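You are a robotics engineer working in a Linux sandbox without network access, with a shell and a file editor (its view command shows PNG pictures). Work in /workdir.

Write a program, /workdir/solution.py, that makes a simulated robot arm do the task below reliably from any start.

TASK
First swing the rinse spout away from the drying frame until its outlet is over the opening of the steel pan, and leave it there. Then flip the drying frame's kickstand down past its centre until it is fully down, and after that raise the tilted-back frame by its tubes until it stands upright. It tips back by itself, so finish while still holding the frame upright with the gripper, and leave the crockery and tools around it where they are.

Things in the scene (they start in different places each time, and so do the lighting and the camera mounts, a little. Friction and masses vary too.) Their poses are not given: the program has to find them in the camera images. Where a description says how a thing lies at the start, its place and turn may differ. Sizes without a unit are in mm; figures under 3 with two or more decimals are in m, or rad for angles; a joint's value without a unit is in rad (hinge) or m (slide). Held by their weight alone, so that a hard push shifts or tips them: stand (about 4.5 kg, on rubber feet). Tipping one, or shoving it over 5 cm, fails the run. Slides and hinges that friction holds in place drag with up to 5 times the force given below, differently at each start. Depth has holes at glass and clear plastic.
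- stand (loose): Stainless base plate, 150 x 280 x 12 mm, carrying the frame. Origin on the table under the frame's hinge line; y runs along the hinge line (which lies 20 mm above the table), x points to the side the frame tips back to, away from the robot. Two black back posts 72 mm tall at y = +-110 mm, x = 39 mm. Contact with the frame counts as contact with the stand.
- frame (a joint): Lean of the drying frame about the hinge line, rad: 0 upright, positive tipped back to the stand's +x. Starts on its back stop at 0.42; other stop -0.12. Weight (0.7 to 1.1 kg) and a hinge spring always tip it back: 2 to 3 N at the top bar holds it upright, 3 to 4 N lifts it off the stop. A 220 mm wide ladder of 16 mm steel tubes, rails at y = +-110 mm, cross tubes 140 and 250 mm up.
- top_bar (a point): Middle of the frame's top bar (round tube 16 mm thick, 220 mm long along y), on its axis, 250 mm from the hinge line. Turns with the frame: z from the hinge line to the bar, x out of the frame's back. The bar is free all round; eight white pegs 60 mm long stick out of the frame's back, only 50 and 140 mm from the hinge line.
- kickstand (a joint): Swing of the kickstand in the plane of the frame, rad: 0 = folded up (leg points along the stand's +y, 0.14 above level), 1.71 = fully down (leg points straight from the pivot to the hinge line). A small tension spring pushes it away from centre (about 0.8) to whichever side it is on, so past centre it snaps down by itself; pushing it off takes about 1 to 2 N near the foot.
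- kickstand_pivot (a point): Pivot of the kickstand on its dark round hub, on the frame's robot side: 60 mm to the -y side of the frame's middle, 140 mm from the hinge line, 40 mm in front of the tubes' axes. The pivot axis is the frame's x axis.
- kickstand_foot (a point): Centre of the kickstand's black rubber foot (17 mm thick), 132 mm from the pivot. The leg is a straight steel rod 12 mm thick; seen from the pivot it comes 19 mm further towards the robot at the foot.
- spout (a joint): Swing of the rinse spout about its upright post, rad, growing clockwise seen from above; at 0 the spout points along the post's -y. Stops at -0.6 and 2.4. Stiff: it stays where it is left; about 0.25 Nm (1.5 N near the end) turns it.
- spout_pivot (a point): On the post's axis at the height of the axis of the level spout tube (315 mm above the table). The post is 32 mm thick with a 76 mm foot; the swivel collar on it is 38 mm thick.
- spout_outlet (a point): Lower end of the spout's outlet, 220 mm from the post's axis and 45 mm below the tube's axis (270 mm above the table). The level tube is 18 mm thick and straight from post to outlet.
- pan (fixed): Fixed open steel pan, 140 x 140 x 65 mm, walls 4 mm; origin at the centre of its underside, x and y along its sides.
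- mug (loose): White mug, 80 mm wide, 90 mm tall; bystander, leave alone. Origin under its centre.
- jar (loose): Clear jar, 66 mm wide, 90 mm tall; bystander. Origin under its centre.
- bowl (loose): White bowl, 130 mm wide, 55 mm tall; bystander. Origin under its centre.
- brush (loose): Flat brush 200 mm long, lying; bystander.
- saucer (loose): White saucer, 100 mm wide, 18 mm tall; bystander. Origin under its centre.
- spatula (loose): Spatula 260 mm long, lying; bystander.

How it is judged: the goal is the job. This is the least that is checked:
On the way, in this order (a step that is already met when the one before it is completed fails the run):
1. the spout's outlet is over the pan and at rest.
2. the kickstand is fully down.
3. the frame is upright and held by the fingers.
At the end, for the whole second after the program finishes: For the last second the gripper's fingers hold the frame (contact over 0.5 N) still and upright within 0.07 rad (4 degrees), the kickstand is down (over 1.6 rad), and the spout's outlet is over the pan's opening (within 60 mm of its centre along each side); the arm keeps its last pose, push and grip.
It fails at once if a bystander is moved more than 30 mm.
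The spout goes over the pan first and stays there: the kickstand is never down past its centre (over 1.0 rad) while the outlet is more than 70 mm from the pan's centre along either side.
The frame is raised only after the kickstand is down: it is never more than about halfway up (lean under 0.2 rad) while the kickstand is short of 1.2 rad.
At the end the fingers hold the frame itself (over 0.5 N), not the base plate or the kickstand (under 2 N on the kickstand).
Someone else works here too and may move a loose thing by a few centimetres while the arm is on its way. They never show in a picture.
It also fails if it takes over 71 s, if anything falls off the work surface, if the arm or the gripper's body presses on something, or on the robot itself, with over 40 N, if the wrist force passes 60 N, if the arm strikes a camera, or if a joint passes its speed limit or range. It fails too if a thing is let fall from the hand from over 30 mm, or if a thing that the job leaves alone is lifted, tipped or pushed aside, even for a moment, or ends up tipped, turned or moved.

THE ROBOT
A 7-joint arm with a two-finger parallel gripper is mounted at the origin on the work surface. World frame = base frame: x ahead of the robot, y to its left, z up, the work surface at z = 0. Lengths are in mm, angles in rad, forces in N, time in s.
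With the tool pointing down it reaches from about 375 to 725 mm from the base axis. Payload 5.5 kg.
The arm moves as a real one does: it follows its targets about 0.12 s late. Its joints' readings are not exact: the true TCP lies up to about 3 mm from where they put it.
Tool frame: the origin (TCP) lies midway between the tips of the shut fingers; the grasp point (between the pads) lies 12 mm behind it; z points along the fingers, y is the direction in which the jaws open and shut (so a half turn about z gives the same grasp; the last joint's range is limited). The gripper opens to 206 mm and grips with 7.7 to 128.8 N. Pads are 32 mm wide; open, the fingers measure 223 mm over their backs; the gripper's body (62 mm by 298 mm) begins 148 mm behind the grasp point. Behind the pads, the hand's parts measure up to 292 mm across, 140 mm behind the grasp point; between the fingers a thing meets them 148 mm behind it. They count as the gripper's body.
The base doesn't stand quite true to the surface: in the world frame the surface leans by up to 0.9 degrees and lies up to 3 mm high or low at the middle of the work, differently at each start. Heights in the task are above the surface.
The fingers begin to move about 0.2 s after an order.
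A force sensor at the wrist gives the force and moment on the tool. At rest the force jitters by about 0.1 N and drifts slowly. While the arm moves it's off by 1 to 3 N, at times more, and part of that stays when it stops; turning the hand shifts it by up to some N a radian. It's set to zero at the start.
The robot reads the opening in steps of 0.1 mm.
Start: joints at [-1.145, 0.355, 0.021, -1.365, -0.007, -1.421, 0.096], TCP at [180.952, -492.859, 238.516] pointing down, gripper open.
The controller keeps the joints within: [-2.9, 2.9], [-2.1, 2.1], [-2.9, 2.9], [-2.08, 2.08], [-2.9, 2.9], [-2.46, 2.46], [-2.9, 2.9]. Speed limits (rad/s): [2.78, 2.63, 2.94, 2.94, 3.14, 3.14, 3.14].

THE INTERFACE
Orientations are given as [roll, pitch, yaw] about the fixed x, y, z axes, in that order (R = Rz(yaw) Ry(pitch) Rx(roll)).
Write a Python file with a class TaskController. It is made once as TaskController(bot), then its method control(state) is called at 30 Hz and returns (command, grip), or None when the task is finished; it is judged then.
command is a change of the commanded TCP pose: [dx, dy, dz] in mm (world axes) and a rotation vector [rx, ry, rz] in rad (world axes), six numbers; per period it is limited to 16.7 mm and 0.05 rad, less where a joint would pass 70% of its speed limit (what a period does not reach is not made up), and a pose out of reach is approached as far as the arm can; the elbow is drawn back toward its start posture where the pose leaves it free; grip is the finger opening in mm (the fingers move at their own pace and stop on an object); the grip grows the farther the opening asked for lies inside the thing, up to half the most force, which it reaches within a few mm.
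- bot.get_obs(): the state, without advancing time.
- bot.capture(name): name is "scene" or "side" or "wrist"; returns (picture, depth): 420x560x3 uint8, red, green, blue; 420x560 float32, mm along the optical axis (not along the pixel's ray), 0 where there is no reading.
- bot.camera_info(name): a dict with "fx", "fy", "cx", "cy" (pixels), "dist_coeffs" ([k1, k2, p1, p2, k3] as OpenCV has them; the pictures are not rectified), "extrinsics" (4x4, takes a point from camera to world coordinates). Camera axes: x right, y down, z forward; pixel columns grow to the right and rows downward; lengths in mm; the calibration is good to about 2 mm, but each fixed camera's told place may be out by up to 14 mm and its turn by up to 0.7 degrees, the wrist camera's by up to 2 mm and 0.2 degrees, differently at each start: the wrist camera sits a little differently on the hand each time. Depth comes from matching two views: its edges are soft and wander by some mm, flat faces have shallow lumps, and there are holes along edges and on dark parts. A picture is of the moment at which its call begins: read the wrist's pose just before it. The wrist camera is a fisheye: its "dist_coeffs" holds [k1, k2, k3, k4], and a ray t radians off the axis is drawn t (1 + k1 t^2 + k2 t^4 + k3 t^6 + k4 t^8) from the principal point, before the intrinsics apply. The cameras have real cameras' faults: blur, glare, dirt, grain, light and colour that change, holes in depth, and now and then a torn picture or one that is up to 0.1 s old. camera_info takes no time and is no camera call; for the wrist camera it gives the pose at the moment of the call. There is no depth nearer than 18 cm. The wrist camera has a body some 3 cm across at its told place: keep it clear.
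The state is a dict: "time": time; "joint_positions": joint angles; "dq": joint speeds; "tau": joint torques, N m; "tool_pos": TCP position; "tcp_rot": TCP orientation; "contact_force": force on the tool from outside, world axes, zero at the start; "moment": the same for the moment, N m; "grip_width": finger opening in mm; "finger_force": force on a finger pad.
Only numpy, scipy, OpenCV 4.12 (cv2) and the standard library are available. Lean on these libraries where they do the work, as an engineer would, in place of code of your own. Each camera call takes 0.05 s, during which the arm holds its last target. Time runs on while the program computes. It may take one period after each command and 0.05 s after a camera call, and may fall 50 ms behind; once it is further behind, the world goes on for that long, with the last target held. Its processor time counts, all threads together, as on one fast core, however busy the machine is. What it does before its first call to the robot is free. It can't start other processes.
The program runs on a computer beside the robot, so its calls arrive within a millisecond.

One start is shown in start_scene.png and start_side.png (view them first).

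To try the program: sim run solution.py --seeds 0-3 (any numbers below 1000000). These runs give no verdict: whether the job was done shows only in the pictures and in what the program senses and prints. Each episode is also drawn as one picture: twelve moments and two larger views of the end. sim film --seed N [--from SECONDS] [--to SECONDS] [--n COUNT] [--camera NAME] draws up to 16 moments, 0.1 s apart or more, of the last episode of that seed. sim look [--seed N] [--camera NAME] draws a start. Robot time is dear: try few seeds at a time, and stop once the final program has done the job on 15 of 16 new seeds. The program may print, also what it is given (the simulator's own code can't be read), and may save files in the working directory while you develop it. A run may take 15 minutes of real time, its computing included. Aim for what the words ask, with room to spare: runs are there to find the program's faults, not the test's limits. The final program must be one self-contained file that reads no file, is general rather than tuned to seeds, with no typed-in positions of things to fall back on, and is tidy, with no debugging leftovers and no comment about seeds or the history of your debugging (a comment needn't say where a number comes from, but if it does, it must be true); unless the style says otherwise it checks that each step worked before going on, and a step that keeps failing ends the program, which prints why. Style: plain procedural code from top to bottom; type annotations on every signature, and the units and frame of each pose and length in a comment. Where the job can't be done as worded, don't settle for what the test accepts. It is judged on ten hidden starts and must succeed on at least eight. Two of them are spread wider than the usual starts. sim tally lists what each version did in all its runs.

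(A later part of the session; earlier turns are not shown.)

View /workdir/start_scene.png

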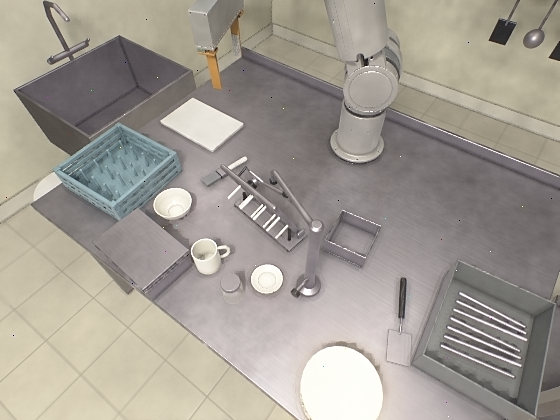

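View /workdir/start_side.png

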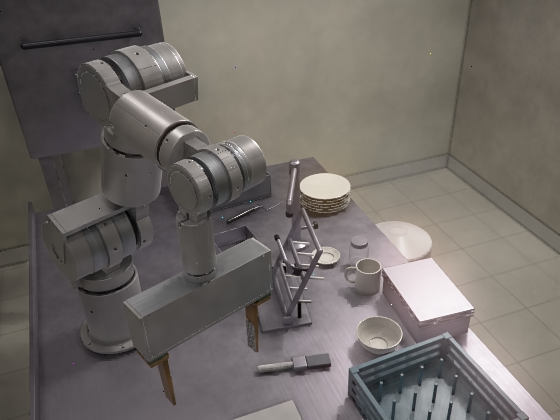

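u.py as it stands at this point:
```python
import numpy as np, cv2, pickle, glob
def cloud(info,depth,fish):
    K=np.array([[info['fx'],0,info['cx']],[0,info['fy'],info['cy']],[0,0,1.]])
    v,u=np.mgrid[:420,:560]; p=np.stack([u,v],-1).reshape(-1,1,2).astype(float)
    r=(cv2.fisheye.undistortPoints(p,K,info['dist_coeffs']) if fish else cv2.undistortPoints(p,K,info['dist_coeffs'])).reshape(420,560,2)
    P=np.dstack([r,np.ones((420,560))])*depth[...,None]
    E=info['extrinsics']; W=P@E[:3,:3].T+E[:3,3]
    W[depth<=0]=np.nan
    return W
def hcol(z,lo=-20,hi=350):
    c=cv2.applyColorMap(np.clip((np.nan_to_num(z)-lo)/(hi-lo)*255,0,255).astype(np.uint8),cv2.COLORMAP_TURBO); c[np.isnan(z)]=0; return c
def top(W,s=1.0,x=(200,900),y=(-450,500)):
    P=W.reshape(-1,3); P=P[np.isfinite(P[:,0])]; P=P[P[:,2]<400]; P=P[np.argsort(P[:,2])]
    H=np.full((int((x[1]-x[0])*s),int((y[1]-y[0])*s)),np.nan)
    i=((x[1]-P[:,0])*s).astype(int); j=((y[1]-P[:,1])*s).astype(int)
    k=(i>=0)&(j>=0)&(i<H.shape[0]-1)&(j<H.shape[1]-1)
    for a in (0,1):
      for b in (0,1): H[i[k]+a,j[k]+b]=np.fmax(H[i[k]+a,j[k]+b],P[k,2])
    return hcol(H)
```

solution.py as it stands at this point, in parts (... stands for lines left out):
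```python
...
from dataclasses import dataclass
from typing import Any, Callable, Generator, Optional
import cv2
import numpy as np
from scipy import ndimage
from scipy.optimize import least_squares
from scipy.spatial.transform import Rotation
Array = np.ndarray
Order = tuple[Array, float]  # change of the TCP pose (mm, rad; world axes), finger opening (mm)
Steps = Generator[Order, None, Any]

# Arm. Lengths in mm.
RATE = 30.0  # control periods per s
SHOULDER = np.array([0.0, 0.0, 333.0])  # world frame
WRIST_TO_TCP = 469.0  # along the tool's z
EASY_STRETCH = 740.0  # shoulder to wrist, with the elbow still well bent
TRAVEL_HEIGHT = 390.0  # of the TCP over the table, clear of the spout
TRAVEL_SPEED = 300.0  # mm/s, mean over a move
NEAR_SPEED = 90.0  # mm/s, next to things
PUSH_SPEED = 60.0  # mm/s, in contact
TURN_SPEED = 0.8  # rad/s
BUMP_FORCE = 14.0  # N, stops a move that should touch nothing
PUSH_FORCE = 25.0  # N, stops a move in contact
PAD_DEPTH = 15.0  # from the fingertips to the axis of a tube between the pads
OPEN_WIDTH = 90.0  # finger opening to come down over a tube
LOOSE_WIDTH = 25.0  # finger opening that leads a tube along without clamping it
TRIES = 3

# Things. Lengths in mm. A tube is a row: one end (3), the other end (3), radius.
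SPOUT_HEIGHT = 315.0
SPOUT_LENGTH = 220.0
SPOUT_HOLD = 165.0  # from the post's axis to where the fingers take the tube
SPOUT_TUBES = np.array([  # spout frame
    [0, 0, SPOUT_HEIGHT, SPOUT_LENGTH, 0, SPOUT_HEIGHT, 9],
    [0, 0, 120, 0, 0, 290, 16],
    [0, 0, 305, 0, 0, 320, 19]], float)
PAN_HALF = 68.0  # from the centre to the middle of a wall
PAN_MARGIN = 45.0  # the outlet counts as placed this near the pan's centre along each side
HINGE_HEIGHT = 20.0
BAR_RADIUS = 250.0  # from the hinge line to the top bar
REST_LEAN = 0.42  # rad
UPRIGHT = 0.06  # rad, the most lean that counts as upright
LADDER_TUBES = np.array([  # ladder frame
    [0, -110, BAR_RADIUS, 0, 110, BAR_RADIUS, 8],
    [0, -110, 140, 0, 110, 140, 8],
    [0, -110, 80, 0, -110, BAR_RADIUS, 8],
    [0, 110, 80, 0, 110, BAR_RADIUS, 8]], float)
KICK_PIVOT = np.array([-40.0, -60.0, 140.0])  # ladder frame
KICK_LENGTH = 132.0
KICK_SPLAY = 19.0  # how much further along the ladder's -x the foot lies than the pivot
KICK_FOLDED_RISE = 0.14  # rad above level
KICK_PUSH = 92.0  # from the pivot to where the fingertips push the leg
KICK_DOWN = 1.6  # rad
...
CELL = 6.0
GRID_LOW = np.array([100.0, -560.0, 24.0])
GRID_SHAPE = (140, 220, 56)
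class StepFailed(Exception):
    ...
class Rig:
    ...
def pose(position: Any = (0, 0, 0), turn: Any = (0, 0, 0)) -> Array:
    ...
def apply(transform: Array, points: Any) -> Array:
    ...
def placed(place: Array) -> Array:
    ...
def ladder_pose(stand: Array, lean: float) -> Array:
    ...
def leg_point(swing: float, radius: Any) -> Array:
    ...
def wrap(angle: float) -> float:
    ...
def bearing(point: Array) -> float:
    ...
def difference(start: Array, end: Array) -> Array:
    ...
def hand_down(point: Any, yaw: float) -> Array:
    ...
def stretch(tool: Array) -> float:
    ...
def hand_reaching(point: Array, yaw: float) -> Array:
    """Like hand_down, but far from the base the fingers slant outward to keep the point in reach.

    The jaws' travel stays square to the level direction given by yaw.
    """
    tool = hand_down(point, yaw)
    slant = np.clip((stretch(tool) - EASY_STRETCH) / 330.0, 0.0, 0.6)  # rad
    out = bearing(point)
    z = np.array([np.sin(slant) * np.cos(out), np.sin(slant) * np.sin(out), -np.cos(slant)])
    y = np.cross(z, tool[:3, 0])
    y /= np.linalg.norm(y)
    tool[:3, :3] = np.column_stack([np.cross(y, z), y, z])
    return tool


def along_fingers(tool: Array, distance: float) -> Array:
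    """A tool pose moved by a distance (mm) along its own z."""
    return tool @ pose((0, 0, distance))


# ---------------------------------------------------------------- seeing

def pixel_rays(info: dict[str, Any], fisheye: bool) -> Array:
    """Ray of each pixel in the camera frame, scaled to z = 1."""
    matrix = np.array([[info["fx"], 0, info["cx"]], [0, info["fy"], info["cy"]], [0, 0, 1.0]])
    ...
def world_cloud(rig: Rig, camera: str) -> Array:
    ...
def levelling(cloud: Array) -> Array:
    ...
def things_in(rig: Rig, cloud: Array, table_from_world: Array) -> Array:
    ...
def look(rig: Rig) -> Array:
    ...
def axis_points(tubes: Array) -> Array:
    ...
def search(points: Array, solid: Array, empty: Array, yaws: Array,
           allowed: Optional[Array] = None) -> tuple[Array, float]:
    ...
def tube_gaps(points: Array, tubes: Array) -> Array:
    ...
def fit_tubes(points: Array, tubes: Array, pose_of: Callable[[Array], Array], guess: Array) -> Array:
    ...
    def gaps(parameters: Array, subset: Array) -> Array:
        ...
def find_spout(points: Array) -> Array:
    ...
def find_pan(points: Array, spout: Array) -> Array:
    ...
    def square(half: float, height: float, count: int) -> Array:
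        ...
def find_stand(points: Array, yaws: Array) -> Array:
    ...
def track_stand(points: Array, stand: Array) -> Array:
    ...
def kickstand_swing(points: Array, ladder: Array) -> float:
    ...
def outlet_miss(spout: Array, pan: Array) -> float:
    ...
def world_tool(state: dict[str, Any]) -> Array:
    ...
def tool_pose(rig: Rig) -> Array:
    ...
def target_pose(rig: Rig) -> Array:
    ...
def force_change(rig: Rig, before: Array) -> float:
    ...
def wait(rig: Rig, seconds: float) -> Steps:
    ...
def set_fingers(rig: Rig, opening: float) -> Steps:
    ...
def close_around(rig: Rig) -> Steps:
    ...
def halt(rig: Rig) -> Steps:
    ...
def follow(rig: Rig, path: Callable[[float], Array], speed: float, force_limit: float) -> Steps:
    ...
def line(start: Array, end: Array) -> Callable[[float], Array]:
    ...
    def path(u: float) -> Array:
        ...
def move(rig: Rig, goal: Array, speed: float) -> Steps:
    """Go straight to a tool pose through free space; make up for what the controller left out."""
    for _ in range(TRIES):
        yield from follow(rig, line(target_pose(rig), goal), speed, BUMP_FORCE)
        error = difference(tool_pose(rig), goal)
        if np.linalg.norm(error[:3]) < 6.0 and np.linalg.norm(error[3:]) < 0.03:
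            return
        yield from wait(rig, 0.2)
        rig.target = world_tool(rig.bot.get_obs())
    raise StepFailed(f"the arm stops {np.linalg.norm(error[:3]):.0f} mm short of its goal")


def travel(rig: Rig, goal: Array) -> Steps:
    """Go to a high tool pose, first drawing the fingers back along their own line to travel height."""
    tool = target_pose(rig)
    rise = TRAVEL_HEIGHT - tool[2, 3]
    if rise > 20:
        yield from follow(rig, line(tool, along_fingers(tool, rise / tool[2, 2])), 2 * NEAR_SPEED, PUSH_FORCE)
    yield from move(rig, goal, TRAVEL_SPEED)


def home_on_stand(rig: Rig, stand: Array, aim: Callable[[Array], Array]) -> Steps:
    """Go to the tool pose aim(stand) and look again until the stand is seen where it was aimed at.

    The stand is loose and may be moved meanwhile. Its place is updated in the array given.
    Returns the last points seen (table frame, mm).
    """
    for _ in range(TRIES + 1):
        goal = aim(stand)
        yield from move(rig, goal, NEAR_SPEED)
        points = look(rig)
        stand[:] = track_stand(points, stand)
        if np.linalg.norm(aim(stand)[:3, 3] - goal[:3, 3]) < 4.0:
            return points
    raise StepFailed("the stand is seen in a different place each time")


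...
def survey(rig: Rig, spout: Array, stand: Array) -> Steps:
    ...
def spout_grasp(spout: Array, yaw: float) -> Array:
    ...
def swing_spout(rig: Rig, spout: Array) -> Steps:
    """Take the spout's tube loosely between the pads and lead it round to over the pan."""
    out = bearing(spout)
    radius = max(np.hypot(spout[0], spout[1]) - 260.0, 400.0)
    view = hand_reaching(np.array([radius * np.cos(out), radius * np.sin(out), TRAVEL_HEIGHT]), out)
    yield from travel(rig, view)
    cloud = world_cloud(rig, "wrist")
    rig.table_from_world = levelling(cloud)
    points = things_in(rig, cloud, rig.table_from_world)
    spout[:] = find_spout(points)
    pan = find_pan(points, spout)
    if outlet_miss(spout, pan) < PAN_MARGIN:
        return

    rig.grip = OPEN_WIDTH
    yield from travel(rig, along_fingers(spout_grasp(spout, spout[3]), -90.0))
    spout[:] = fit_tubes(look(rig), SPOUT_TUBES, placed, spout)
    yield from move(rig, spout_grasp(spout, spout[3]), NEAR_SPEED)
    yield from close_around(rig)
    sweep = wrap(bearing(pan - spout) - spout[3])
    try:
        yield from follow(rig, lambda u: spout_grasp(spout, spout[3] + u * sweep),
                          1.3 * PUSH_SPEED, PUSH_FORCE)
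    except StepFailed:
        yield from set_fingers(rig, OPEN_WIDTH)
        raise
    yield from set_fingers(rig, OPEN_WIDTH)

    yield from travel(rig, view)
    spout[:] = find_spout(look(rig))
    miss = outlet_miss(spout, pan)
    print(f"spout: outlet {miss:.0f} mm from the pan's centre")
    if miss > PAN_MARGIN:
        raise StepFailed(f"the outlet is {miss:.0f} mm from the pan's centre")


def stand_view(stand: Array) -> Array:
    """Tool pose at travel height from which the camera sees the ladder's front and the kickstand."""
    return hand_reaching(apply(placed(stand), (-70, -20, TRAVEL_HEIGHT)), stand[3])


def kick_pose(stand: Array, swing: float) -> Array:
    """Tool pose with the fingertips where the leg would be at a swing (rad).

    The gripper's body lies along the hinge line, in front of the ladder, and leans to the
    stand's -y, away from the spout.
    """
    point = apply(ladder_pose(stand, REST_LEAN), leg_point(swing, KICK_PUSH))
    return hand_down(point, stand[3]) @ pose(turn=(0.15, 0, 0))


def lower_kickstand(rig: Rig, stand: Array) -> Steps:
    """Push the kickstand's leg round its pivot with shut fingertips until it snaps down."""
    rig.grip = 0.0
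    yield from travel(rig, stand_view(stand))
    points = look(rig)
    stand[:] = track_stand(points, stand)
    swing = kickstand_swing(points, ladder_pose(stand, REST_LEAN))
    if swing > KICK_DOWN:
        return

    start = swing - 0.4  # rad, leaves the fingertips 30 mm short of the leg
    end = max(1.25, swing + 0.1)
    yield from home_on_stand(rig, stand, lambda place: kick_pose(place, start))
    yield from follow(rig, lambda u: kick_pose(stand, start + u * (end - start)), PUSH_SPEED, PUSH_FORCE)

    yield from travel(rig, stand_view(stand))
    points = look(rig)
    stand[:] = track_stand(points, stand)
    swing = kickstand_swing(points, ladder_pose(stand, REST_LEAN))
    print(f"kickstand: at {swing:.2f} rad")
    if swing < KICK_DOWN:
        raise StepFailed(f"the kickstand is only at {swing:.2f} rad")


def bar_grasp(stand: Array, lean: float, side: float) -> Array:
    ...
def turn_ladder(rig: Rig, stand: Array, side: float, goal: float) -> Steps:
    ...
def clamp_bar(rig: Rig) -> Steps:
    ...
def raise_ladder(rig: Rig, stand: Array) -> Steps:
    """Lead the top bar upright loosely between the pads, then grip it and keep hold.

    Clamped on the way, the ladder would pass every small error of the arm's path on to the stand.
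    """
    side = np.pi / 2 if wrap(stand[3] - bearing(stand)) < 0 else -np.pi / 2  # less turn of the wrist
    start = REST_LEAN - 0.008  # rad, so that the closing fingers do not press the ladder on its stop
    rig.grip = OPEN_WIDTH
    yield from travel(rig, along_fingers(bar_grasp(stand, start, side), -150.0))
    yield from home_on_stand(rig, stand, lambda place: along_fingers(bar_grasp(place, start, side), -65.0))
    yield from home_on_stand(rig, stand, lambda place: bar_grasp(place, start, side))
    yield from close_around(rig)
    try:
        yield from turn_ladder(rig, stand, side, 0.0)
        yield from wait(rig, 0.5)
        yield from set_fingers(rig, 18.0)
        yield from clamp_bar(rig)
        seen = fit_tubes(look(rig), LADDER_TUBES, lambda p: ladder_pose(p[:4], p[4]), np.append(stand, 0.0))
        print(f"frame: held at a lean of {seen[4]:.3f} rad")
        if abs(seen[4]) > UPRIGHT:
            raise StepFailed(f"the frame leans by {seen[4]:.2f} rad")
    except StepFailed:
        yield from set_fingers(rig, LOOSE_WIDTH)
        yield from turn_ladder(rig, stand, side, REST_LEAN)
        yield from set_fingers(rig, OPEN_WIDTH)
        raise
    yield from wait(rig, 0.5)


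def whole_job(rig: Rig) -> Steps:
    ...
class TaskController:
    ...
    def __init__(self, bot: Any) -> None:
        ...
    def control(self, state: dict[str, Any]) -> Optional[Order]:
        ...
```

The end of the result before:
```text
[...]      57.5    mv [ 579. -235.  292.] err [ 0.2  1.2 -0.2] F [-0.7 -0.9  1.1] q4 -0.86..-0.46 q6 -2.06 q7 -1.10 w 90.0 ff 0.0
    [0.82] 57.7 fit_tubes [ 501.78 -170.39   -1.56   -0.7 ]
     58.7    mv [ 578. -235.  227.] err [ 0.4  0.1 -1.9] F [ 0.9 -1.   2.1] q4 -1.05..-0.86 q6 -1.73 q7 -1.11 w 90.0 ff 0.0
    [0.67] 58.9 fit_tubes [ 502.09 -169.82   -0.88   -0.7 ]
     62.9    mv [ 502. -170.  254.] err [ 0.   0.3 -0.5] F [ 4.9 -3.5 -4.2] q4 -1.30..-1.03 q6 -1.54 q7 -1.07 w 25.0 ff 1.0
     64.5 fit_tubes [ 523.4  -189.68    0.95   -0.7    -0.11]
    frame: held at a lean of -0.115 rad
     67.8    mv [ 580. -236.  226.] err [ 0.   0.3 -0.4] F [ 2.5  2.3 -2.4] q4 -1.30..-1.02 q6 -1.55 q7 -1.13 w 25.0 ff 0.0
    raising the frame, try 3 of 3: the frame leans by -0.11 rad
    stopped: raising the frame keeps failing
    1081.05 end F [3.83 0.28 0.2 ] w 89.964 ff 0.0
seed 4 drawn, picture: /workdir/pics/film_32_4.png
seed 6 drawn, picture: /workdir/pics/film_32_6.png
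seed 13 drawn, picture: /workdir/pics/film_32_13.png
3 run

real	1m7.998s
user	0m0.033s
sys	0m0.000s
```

```bash
cd /workdir; cat > v.py <<'E'
from u import *
import solution as S
rows=[]
for n,t,st in [('1085.98',36.1,[413.69,42.96,-2.26,.46]),('1081.05',35.8,[502.05,-169.82,-1.02,-.7]),('1081.05',25.2,[501.94,-172.19,-2.3,-.7])]:
    L,V=pickle.load(open(f'data/run_{n}.pkl','rb')); v=min(V,key=lambda v:abs(v[0]-t))
    p=S.apply(np.linalg.inv(S.ladder_pose(np.array(st),0 if t>30 else .42)),v[1]); p=p[(abs(p[:,0])<130)&(abs(p[:,1])<160)]
    ims=[]
    for a,b,o in((0,2,0),(1,2,0),(1,0,150)):
        im=np.zeros((330,330,3),np.uint8); c=hcol(p[:,2:3],0,280)[:,0]
        i=(300-p[:,b]-o).astype(int).clip(0,329); j=(165+p[:,a]).astype(int).clip(0,329)
        im[:,165]=60; im[i,j]=c; ims.append(im)
    rows.append(np.hstack(ims))
cv2.imwrite('m.png',cv2.resize(np.vstack(rows),None,fx=1.4,fy=1.4,interpolation=0))
E
python3 v.py
```

View /workdir/m.png

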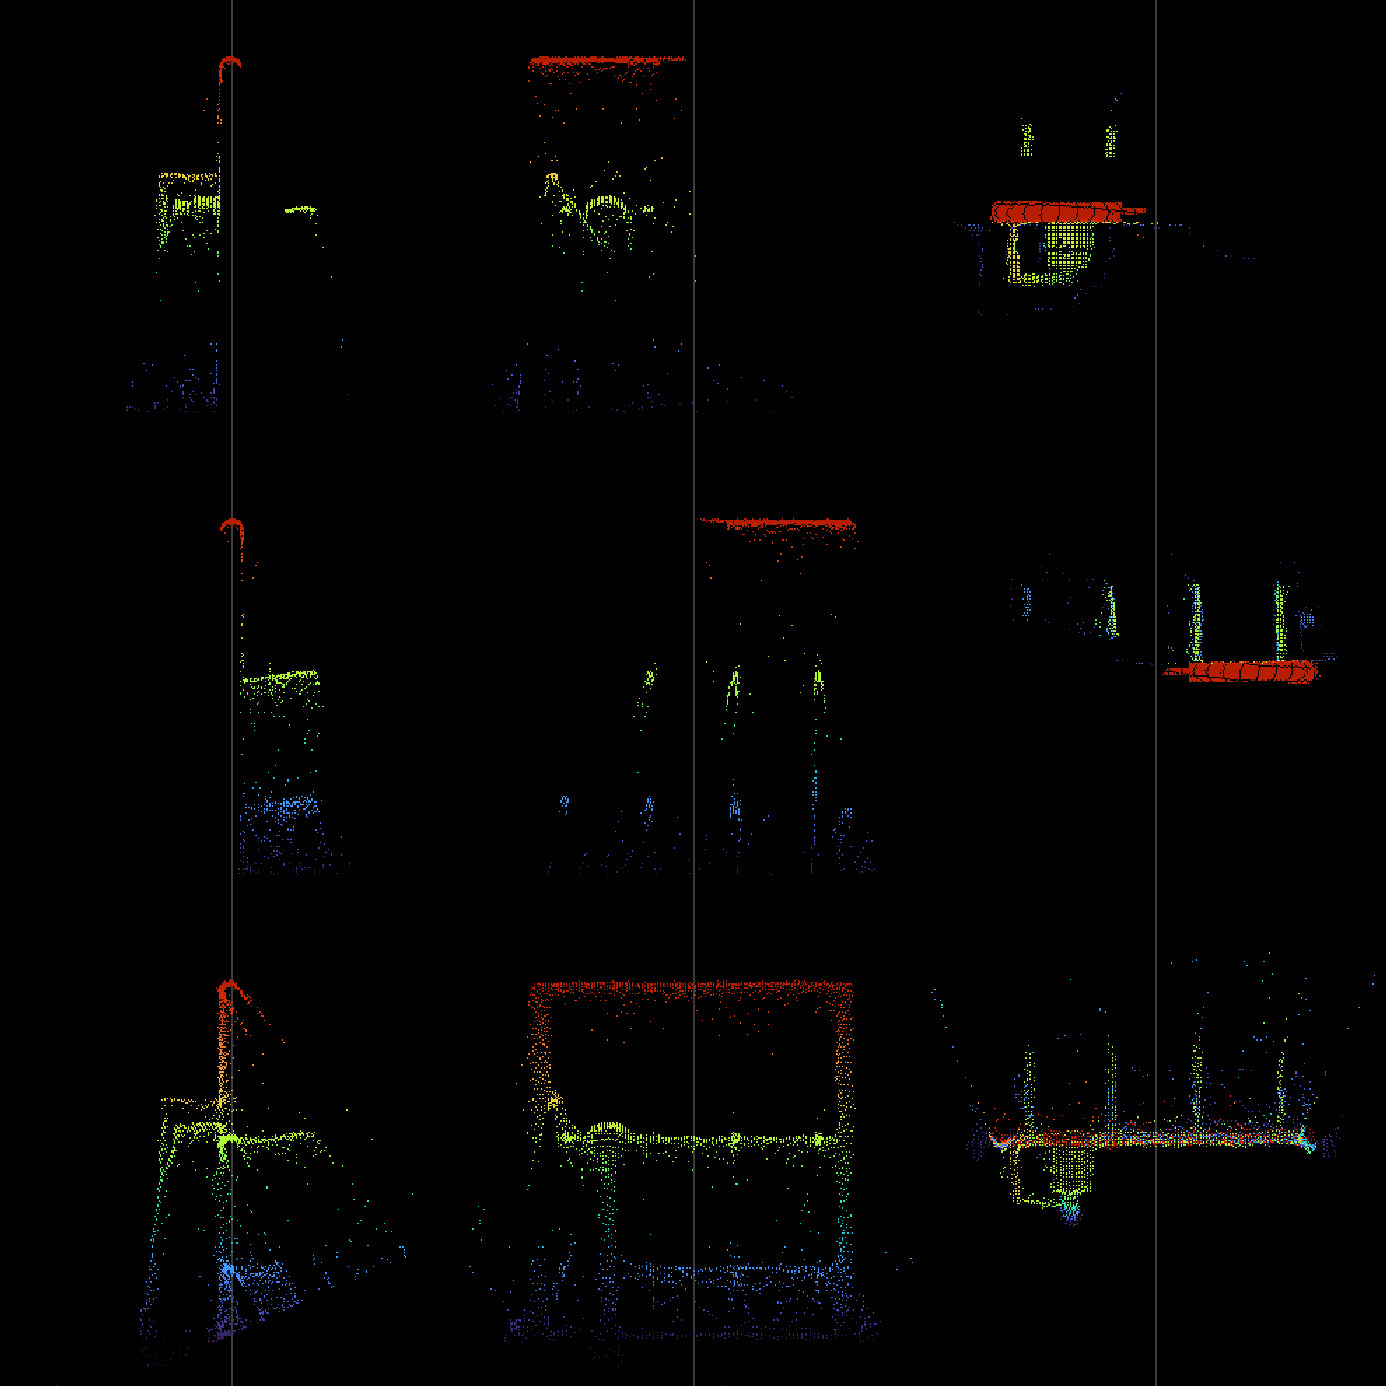

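```bash
cd /workdir; cat > ed2.py <<'E'
exec(open('ed.py').read().split('rep("EASY')[0])
rep("EASY_STRETCH = 740.0  # shoulder to wrist, with the elbow still well bent","EASY_STRETCH = (470.0, 740.0)  # shoulder to wrist, with the elbow well inside its range")
rep("LOOSE_WIDTH = 25.0","LOOSE_WIDTH = 28.0")
rep("PUSH_FORCE = 25.0","PUSH_FORCE = 22.0")
rep('''but far from the base the fingers slant outward to keep the point in reach.
''','''but slanting outward far from the base and inward near it, to stay in reach.
''')
rep('''    slant = np.clip((stretch(tool) - EASY_STRETCH) / 330.0, 0.0, 0.6)  # rad
''','''    excess = stretch(tool) - np.clip(stretch(tool), *EASY_STRETCH)  # mm
    slant = np.clip(excess / 330.0, -0.2, 0.6)  # rad
''')
rep('''    return tool @ pose((0, 0, distance))
''','''    return tool @ pose((0, 0, distance))


def raised(tool: Array) -> Array:
    """A tool pose drawn back along its fingers to travel height, slanted to stay in reach."""
    point = along_fingers(tool, (TRAVEL_HEIGHT - tool[2, 3]) / tool[2, 2])[:3, 3]
    return hand_reaching(point, bearing(tool[:3, 1]) + np.pi / 2)
''')
between("def line(","def move(",'''def glide(start: Array, end: Array) -> Callable[[float], Array]:
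    """The path between two tool poses that changes radius, bearing and height evenly."""
    turn = difference(start, end)[3:]
    first, last = (np.array([np.hypot(*p[:2]), bearing(p), p[2]]) for p in (start[:3, 3], end[:3, 3]))

    def path(u: float) -> Array:
        radius, angle, height = first + u * (last - first)
        tool = pose(turn=u * turn) @ start
        tool[:3, 3] = radius * np.cos(angle), radius * np.sin(angle), height
        return tool
    return path


''')
rep("Go straight to a tool pose","Go to a tool pose")
rep("line(target_pose(rig), goal)","glide(target_pose(rig), goal)")
between("def travel(","def home_on_stand",'''def travel(rig: Rig, goal: Array) -> Steps:
    """Go to a tool pose at travel height, first drawing the fingers back up if they are lower."""
    tool = target_pose(rig)
    if tool[2, 3] < TRAVEL_HEIGHT - 20:
        yield from follow(rig, glide(tool, raised(tool)), 2 * NEAR_SPEED, PUSH_FORCE)
    yield from move(rig, goal, TRAVEL_SPEED)


''')
rep("    Returns the last points seen (table frame, mm).\n","")
rep('''        points = look(rig)
        stand[:] = track_stand(points, stand)
        if np.linalg.norm(aim(stand)[:3, 3] - goal[:3, 3]) < 4.0:
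            return points
''','''        stand[:] = track_stand(look(rig), stand)
        if np.linalg.norm(aim(stand)[:3, 3] - goal[:3, 3]) < 4.0:
            return
''')
rep("along_fingers(spout_grasp(spout, spout[3]), -90.0)","raised(spout_grasp(spout, spout[3]))")
between("def stand_view","def kick_pose",'''def inspect_stand(rig: Rig, stand: Array) -> Steps:
    """Look at the ladder's front from above; updates the stand's place, returns the kickstand's swing (rad)."""
    yield from travel(rig, hand_reaching(apply(placed(stand), (-70, -20, TRAVEL_HEIGHT)), stand[3]))
    points = look(rig)
    stand[:] = track_stand(points, stand)
    return kickstand_swing(points, ladder_pose(stand, REST_LEAN))


''')
old='''    yield from travel(rig, stand_view(stand))
    points = look(rig)
    stand[:] = track_stand(points, stand)
    swing = kickstand_swing(points, ladder_pose(stand, REST_LEAN))
'''
assert s.count(old)==2
s=s.replace(old,"    swing = yield from inspect_stand(rig, stand)\n")
rep("return hand_down(point, stand[3]) @ pose","return hand_reaching(point, stand[3]) @ pose")
between("    side = np.pi / 2 if","    yield from close_around(rig)\n    try:\n        yield from turn",'''    if (yield from inspect_stand(rig, stand)) < KICK_DOWN:
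        raise StepFailed("the kickstand is not down")
    side = np.pi / 2 if wrap(stand[3] - bearing(stand)) < 0 else -np.pi / 2  # less turn of the wrist

    def grasp(place: Array) -> Array:
        return bar_grasp(place, REST_LEAN, side)

    rig.grip = OPEN_WIDTH
    yield from travel(rig, raised(grasp(stand)))
    yield from home_on_stand(rig, stand, lambda place: along_fingers(grasp(place), -65.0))
    yield from home_on_stand(rig, stand, grasp)
''')
between("        seen = fit_tubes","    except StepFailed:\n        yield from set_fingers(rig, LOOSE",'''        lean = fit_tubes(look(rig), LADDER_TUBES, lambda p: ladder_pose(stand, p[0]), np.zeros(1))[0]
        print(f"frame: held at a lean of {lean:.3f} rad")
        if abs(lean) > UPRIGHT:
            raise StepFailed(f"the frame leans by {lean:.2f} rad")
''')
rep("UPRIGHT = 0.06","UPRIGHT = 0.04")
open('solution.py','w').write(s)
E
python3 ed2.py; cat > clr.py <<'E'
from u import *
import solution as S
class B:
    def get_obs(s): return dict(tool_pos=np.array([181,-493,238.]),tcp_rot=[np.pi,0,-1.22],grip_width=206)
rig=S.Rig(B(),np.eye(4),{},None,0)
g=np.stack(np.meshgrid(np.linspace(-31,31,5),np.linspace(-149,149,31),np.linspace(-260,-152,8)),-1).reshape(-1,3)
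for f in sorted(glob.glob('data/sc_*')):
    d=pickle.load(open(f,'rb')); c=cloud(d[0][0],np.median([x[2] for x in d],0),0).reshape(-1,3); c=c[np.isfinite(c[:,0])]
    p=S.things_in(rig,c,S.levelling(c)); sp=S.find_spout(p); pn=S.find_pan(p,sp); st=S.find_stand(p,np.arange(-1.57,1.57,.06)); st[2]=0
    sp[3]=S.bearing(pn-sp); T=np.vstack([S.SPOUT_TUBES,[[220,0,315,220,0,275,13],[0,0,300,0,0,325,19]]])
    def gap(tool,P,T): return S.tube_gaps(S.apply(np.linalg.inv(P)@tool,g),T).min()
    K=[S.kick_pose(st,a) for a in np.linspace(-.46,1.25,15)]
    v=S.hand_reaching(S.apply(S.placed(st),(-70,-20,390)),st[3])
    K+=[S.glide(v,K[0])(u) for u in np.linspace(0,1,8)]+[S.glide(K[14],S.raised(K[14]))(u) for u in np.linspace(0,1,10)]
    Bq=[S.bar_grasp(st,l,np.pi/2) for l in np.linspace(0,.42,5)]
    print(f[8:15],'kick-spout %.0f kick-ladder %.0f bar-spout %.0f stretch %.0f..%.0f'%(min(gap(t,S.placed(sp),T) for t in K),min(gap(t,S.ladder_pose(st,.42),S.LADDER_TUBES) for t in K),min(gap(t,S.placed(sp),T) for t in Bq),min(map(S.stretch,K+Bq)),max(map(S.stretch,K+Bq))))
E
python3 clr.py;  cat solution.py tail.py > dbg.py; time sim run dbg.py --seeds 13,6,18
```

```text
1041.22 kick-spout 293 kick-ladder 71 bar-spout 378 stretch 562..727
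1043.53 kick-spout 206 kick-ladder 71 bar-spout 183 stretch 512..711
1050.94 kick-spout 110 kick-ladder 71 bar-spout 219 stretch 564..734
1052.59 kick-spout 99 kick-ladder 69 bar-spout 218 stretch 462..662
1052.90 kick-spout 157 kick-ladder 71 bar-spout 244 stretch 475..680
1056.53 kick-spout 318 kick-ladder 70 bar-spout 322 stretch 440..652
1056.69 kick-spout 279 kick-ladder 71 bar-spout 357 stretch 609..738
1057.06 kick-spout 144 kick-ladder 71 bar-spout 264 stretch 537..710
1059.20 kick-spout 140 kick-ladder 71 bar-spout 264 stretch 554..723
1065.60 kick-spout 283 kick-ladder 71 bar-spout 339 stretch 533..727
1066.85 kick-spout 122 kick-ladder 71 bar-spout 201 stretch 507..687
1069.43 kick-spout 170 kick-ladder 71 bar-spout 236 stretch 499..694
1069.55 kick-spout 305 kick-ladder 71 bar-spout 430 stretch 597..740
1069.83 kick-spout 291 kick-ladder 71 bar-spout 341 stretch 491..682
1070.24 kick-spout 194 kick-ladder 71 bar-spout 258 stretch 493..685
1070.36 kick-spout 227 kick-ladder 71 bar-spout 292 stretch 555..729
1070.95 kick-spout 177 kick-ladder 71 bar-spout 215 stretch 612..739
1071.36 kick-spout 231 kick-ladder 71 bar-spout 334 stretch 661..739
1074.55 kick-spout 120 kick-ladder 71 bar-spout 165 stretch 566..740
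1075.41 kick-spout 256 kick-ladder 71 bar-spout 376 stretch 498..685
1081.05 kick-spout 189 kick-ladder 71 bar-spout 203 stretch 523..718
1085.45 kick-spout 291 kick-ladder 71 bar-spout 411 stretch 574..740
1085.98 kick-spout 97 kick-ladder 71 bar-spout 126 stretch 495..679
1099.68 kick-spout 187 kick-ladder 71 bar-spout 299 stretch 535..707
seed 13: ran (39.25 s, 0.62 s of it while the program computed)
  peaks (forces smoothed over 0.04 s; joint_speed as a share of its limit): {'wrist_N': 6.68, 'joint_speed': 0.48}; upsets: ['stand was moved 32 mm at 17.8 s']
  printed:
    [0.99]  0.3 fit_tubes [604.52 343.74  -0.23  -1.71]
    [0.85]  0.4 fit_tubes [424.67  76.58  -8.09   0.46]
      1.6    mv [ 181. -493.  390.] err [-0.4 -0.  -0.5] F [ 0.2 -0.2 -2.9] q4 -1.37..-0.95 q6 -1.83 q7 0.12 w 205.7 ff 0.0
      4.7    mv [379. 215. 390.] err [ 0.4  2.  -1.5] F [ 2.2 -2.4  1.9] q4 -1.33..-0.95 q6 -1.83 q7 0.16 w 205.7 ff 0.0
    [0.99]  4.9 fit_tubes [611.88 334.68  -1.47  -1.69]
    [0.96]  4.9 find_pan [409.  331.    0.    0.3]
      6.4    mv [588. 169. 390.] err [ 0.   1.7 -0.5] F [-1.2  2.9 -0. ] q4 -1.31..-1.05 q6 -1.77 q7 -1.01 w 90.0 ff 0.0
      6.6 fit_tubes [611.91 337.88  -2.68  -1.69]
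      7.9    mv [594. 174. 297.] err [-0.8  1.9 -1.2] F [ 0.7 -1.5  0.8] q4 -1.06..-1.04 q6 -1.62 q7 -1.01 w 90.0 ff 0.0
     12.4    mv [447. 332. 297.] err [ 0.8 -2.  -0.2] F [-3.8 -4.5  1.3] q4 -1.16..-1.00 q6 -1.67 q7 0.70 w 28.1 ff 1.3
     14.0    mv [447. 332. 390.] err [ 0.2  0.9 -1.5] F [-0.7 -0.3 -5.7] q4 -1.09..-0.92 q6 -1.78 q7 0.72 w 90.0 ff 0.0
     14.9    mv [379. 215. 390.] err [-0.4  2.  -0.3] F [ 1.1  3.2 -1.5] q4 -1.19..-0.93 q6 -1.80 q7 0.11 w 90.0 ff 0.0
    [0.99] 15.2 fit_tubes [611.7  335.76  -1.79  -3.1 ]
    spout: outlet 18 mm from the pan's centre
     16.1    mv [371.  28. 382.] err [-0.7 -1.4 -0.2] F [-0.4  6.7  0.2] q4 -1.33..-1.19 q6 -1.80 q7 -0.27 w 0.4 ff 0.0
    [0.98] 16.3 fit_tubes [433.56  68.07  -2.71   0.46]
     16.3 kickstand_swing -0.061
     18.8    mv [453.  96. 214.] err [ 0.1 -0.4  0.1] F [ 1.3 -0.4  1.4] q4 -1.49..-1.33 q6 -1.76 q7 -0.35 w 0.4 ff 0.0
    [0.89] 19.0 fit_tubes [416.16  42.59  -2.97   0.47]
     19.8    mv [436.  70. 214.] err [ 1.1  2.3 -0.5] F [0.4 2.1 0.4] q4 -1.54..-1.49 q6 -1.41 q7 -0.40 w 0.4 ff 0.0
    [0.94] 20.0 fit_tubes [416.02  41.84  -3.17   0.47]
     22.9    mv [402.  14.  91.] err [-0.2  0.4 -0.5] F [-1.  -0.7  1.8] q4 -1.81..-1.54 q6 -1.40 q7 -0.58 w 0.4 ff 0.0
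     24.9    mv [430. -27. 390.] err [-1.   0.3 -1.8] F [-0.6 -0.2 -2.5] q4 -1.80..-1.18 q6 -1.80 q7 -0.42 w 0.4 ff 0.0
     25.6    mv [362.  -7. 387.] err [ 0.   1.1 -0.7] F [-4.4  0.  -0.3] q4 -1.37..-1.18 q6 -1.80 q7 -0.36 w 0.4 ff 0.0
    [0.97] 25.9 fit_tubes [415.78  41.61  -2.4    0.47]
     25.9 kickstand_swing 1.705
    kickstand: at 1.71 rad
     26.6    mv [362.  -8. 388.] err [-0.8  0.4 -0.2] F [-0.5  0.3  0. ] q4 -1.36..-1.36 q6 -1.77 q7 -0.36 w 0.4 ff 0.0
    [0.98] 26.8 fit_tubes [415.7   41.9   -2.8    0.47]
     26.8 kickstand_swing 1.712
     29.1    mv [507.  88. 390.] err [-1.2 -2.2 -0.8] F [-2.4  0.4 -1. ] q4 -1.36..-0.91 q6 -1.86 q7 1.37 w 90.0 ff 0.0
     30.5    mv [507.  88. 289.] err [-0.3  1.6 -1. ] F [-0.8  0.2 -1.5] q4 -1.24..-0.92 q6 -1.86 q7 1.36 w 90.0 ff 0.0
    [0.63] 30.6 fit_tubes [413.45  42.41  -2.58   0.46]
     31.7    mv [505.  87. 225.] err [ 0.7  0.2 -0.2] F [-0.6  0.4 -1.3] q4 -1.41..-1.24 q6 -1.57 q7 1.37 w 90.0 ff 0.0
    [0.60] 31.9 fit_tubes [413.82  42.6   -2.6    0.46]
     35.9    mv [414.  43. 252.] err [ 0.9  0.5 -0.4] F [3.2 3.7 4.6] q4 -1.60..-1.41 q6 -1.41 q7 1.31 w 28.1 ff 1.0
     37.5 fit_tubes [-0.]
    frame: held at a lean of -0.004 rad
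    done: holding the frame upright
    1085.98 end F [1.45 2.45 1.15] w 15.729 ff 10.457662492990494
seed 6: ran (40.53 s, 0.62 s of it while the program computed)
  peaks (forces smoothed over 0.04 s; joint_speed as a share of its limit): {'wrist_N': 8.94, 'joint_speed': 0.51}
  printed:
    [0.99]  0.3 fit_tubes [575.42 362.84  -1.4   -1.28]
    [0.89]  0.4 fit_tubes [596.32 -45.43  -4.32   0.4 ]
      1.6    mv [ 181. -493.  390.] err [-0.4 -0.1 -0.7] F [0.1 0.2 3.2] q4 -1.37..-0.95 q6 -1.83 q7 0.12 w 205.7 ff 0.0
      4.7    mv [355. 224. 390.] err [ 0.7  1.5 -1.2] F [-4.1 -1.9 -0.1] q4 -1.37..-0.95 q6 -1.83 q7 0.15 w 205.7 ff 0.0
    [0.99]  4.9 fit_tubes [569.73 356.97  -0.69  -1.27]
    [0.97]  4.9 find_pan [349.   349.     0.     0.35]
      6.9    mv [607. 196. 390.] err [-0.5  2.4 -0.6] F [ 2.5 -2.7 -0.6] q4 -1.35..-1.05 q6 -1.76 q7 -1.39 w 90.0 ff 0.0
      7.1 fit_tubes [569.12 357.78  -1.68  -1.27]
      8.4    mv [619. 201. 298.] err [-0.8  1.9 -1.2] F [-0.4 -0.5  1.4] q4 -1.05..-1.04 q6 -1.56 q7 -1.40 w 90.0 ff 0.0
     13.7    mv [404. 351. 298.] err [ 1.2 -0.  -0.3] F [ 7.8 -2.6  4.6] q4 -1.21..-0.96 q6 -1.69 q7 0.76 w 28.1 ff 2.5
     15.4    mv [404. 351. 390.] err [ 0.3  1.1 -0.3] F [-0.1 -0.8 -4.1] q4 -1.13..-0.88 q6 -1.85 q7 0.78 w 90.0 ff 0.0
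     16.3    mv [355. 224. 390.] err [ 0.5  2.3 -0.4] F [-2.1 -4.   1.1] q4 -1.21..-0.89 q6 -1.85 q7 0.11 w 90.0 ff 0.0
    [1.00] 16.5 fit_tubes [568.94 357.58  -1.3   -3.08]
    spout: outlet 5 mm from the pan's centre
     18.1    mv [540. -91. 386.] err [-2.9 -2.8  1. ] F [-1.1  3.4  0.7] q4 -1.20..-0.85 q6 -1.83 q7 -0.49 w 0.4 ff 0.0
    [0.97] 18.3 fit_tubes [586.99 -47.29  -3.4    0.38]
     18.3 kickstand_swing -0.059
     20.8    mv [609. -21. 214.] err [ 0.  -1.1  0.5] F [ 1.1  0.5 -0.9] q4 -0.97..-0.86 q6 -1.83 q7 -0.39 w 0.4 ff 0.0
    [0.93] 21.1 fit_tubes [587.51 -47.45  -3.17   0.38]
     24.0    mv [571. -74.  91.] err [ 0.1  0.2 -0.1] F [-0.3 -1.2  2.3] q4 -1.32..-0.97 q6 -1.62 q7 -0.53 w 0.4 ff 0.0
     26.0    mv [ 588. -116.  390.] err [-0.1  0.6 -1.6] F [ 0.7 -0.4 -2. ] q4 -1.31..-0.94 q6 -1.69 q7 -0.46 w 0.4 ff 0.0
     26.7    mv [530. -92. 387.] err [ 0.2  0.9 -0.9] F [ 2.2 -0.9 -0. ] q4 -0.94..-0.90 q6 -1.85 q7 -0.42 w 0.4 ff 0.0
    [0.98] 26.9 fit_tubes [587.16 -48.15  -3.     0.38]
     26.9 kickstand_swing 1.699
    kickstand: at 1.70 rad
     27.6    mv [530. -93. 387.] err [-0.3 -0.4 -0.2] F [ 0.  -0.5  0.4] q4 -0.90..-0.90 q6 -1.85 q7 -0.43 w 0.4 ff 0.0
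    [0.96] 27.9 fit_tubes [586.94 -47.63  -3.38   0.38]
     27.9 kickstand_swing 1.699
     30.2    mv [664. -10. 390.] err [0.4 0.5 2. ] F [4.1 2.2 0.2] q4 -0.97..-0.87 q6 -1.85 q7 1.28 w 90.0 ff 0.0
     31.6    mv [676. -10. 289.] err [-1.   0.3  0.3] F [-0.6 -0.9  2.2] q4 -0.97..-0.85 q6 -1.59 q7 1.29 w 90.0 ff 0.0
    [0.61] 31.9 fit_tubes [585.24 -46.44  -2.74   0.37]
     32.9    mv [683.  -9. 225.] err [ 0.4  2.9 -0.6] F [ 0.1 -0.2  2.6] q4 -1.01..-0.85 q6 -1.59 q7 1.29 w 90.0 ff 0.0
    [0.56] 33.1 fit_tubes [585.85 -46.94  -2.87   0.37]
     37.2    mv [586. -47. 252.] err [-0.1  0.6 -0.4] F [4.1 3.4 4.8] q4 -1.09..-0.97 q6 -1.61 q7 1.23 w 28.1 ff 1.1
     38.7 fit_tubes [-0.]
    frame: held at a lean of -0.001 rad
    done: holding the frame upright
    1071.36 end F [ 0.53  4.17 -1.33] w 15.729 ff 10.349934250116348
seed 18: ran (41.02 s, 0.63 s of it while the program computed)
  peaks (forces smoothed over 0.04 s; joint_speed as a share of its limit): {'wrist_N': 30.13, 'joint_speed': 0.48}; upsets: ['stand was moved 35 mm at 21.7 s']
  printed:
    [0.99]  0.3 fit_tubes [599.72 335.34   1.3   -1.38]
    [0.95]  0.4 fit_tubes [ 409.27 -119.8    -5.09   -0.81]
      1.6    mv [ 181. -493.  390.] err [-0.4 -0.  -0.5] F [ 0.2 -0.6  3. ] q4 -1.37..-0.95 q6 -1.83 q7 0.12 w 205.7 ff 0.0
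      4.6    mv [373. 208. 390.] err [ 0.6  1.8 -1.4] F [ 1.3 -2.5  2. ] q4 -1.35..-0.95 q6 -1.83 q7 0.15 w 205.7 ff 0.0
    [1.00]  4.9 fit_tubes [597.08 320.58  -1.4   -1.35]
    [0.99]  4.9 find_pan [385.  313.    0.    0.2]
      6.8    mv [621. 157. 390.] err [-0.3  2.1 -0.5] F [2.3 2.  0.8] q4 -1.33..-1.11 q6 -1.76 q7 -1.38 w 90.0 ff 0.0
      7.0 fit_tubes [597.38 322.3   -2.69  -1.35]
      8.3    mv [636. 162. 297.] err [-0.7  1.8 -1.3] F [-1.  -0.9  1. ] q4 -1.12..-1.11 q6 -1.50 q7 -1.39 w 90.0 ff 0.0
     13.5    mv [433. 315. 297.] err [ 0.7 -2.1 -0.3] F [-4.2 -3.8 -1.9] q4 -1.25..-1.03 q6 -1.64 q7 0.69 w 28.1 ff 1.2
     15.2    mv [433. 315. 390.] err [0.7 1.4 0.3] F [0.1 0.5 3.7] q4 -1.19..-0.96 q6 -1.81 q7 0.71 w 90.0 ff 0.0
     16.1    mv [373. 208. 390.] err [ 0.6  2.  -0.8] F [2.4 3.1 0.3] q4 -1.25..-0.96 q6 -1.81 q7 0.13 w 90.0 ff 0.0
    [0.99] 16.3 fit_tubes [596.42 321.22  -1.54  -3.08]
    spout: outlet 9 mm from the pan's centre
     18.2    mv [347. -83. 385.] err [-0.5 -0.5 -0.4] F [-2.2  1.9 -0.3] q4 -1.36..-1.24 q6 -1.77 q7 0.71 w 0.4 ff 0.0
    [0.98] 18.4 fit_tubes [ 413.54 -131.07   -3.12   -0.85]
     18.4 kickstand_swing -0.054
     21.1    mv [ 445. -143.  213.] err [-0.6 -1.6  1.3] F [ 1.   0.3 -1. ] q4 -1.62..-1.36 q6 -1.74 q7 0.42 w 0.4 ff 0.0
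    [0.97] 21.3 fit_tubes [ 414.37 -130.37   -4.27   -0.85]
     24.0    mv [ 383. -124.   90.] err [-7.8 -1.9 -2.5] F [12.4 16.6 24.5] q4 -1.97..-1.62 q6 -1.24 q7 0.34 w 0.4 ff 10.2
    lowering the kickstand, try 1 of 3: the hand met a force of 27 N
     24.7    mv [ 358. -151.  390.] err [-34.8 -29.1 294.6] F [  6.1  -6.7 -29.4] q4 -1.97..-1.96 q6 -0.91 q7 0.35 w 0.4 ff 4.4
    lowering the kickstand, try 2 of 3: the hand met a force of 31 N
     26.6    mv [ 358. -152.  390.] err [-0.3  0.3  0.6] F [  6.8   2.1 -18.3] q4 -1.97..-1.31 q6 -1.76 q7 0.57 w 0.4 ff 0.0
     27.4    mv [353. -91. 386.] err [1.1 0.  0.3] F [-0.9  3.8 -0.4] q4 -1.40..-1.31 q6 -1.76 q7 0.73 w 0.4 ff 0.0
    [1.00] 27.6 fit_tubes [ 442.82 -114.92   -3.6    -0.85]
     27.6 kickstand_swing 1.714
     28.3    mv [382. -75. 386.] err [-3.4 -0.7 -0. ] F [-2.2 -0.9  1.2] q4 -1.39..-1.34 q6 -1.75 q7 0.78 w 0.4 ff 0.0
    [0.98] 28.5 fit_tubes [ 442.88 -115.     -3.11   -0.85]
     28.5 kickstand_swing 1.707
     30.8    mv [ 510. -192.  390.] err [ 0.5 -0.4 -0.8] F [ 2.  -1.8 -0.7] q4 -1.34..-0.99 q6 -1.78 q7 -0.96 w 90.0 ff 0.0
     32.2    mv [ 510. -192.  289.] err [ 0.1  0.4 -0.2] F [ 0.4 -0.7  2. ] q4 -1.21..-0.99 q6 -1.78 q7 -0.97 w 90.0 ff 0.0
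    [0.88] 32.4 fit_tubes [ 444.92 -113.98   -3.85   -0.85]
     33.4    mv [ 512. -191.  223.] err [1.  0.1 0.5] F [ 1.2 -0.   1.6] q4 -1.35..-1.21 q6 -1.57 q7 -0.98 w 90.0 ff 0.0
    [0.74] 33.6 fit_tubes [ 444.87 -114.2    -4.24   -0.85]
     37.7    mv [ 445. -114.  251.] err [ 0.4  0.4 -0.4] F [ 5.1 -2.7  4. ] q4 -1.54..-1.35 q6 -1.41 q7 -0.87 w 28.1 ff 1.0
     39.2 fit_tubes [0.]
    frame: held at a lean of 0.004 rad
    done: holding the frame upright
    1056.53 end F [ 2.45 -3.85  3.6 ] w 15.729 ff 10.41036307811737
seed 6 drawn, picture: /workdir/pics/film_35_6.png
seed 13 drawn, picture: /workdir/pics/film_35_13.png
seed 18 drawn, picture: /workdir/pics/film_35_18.png
3 run

real	0m41.697s
user	0m0.034s
sys	0m0.000s
```

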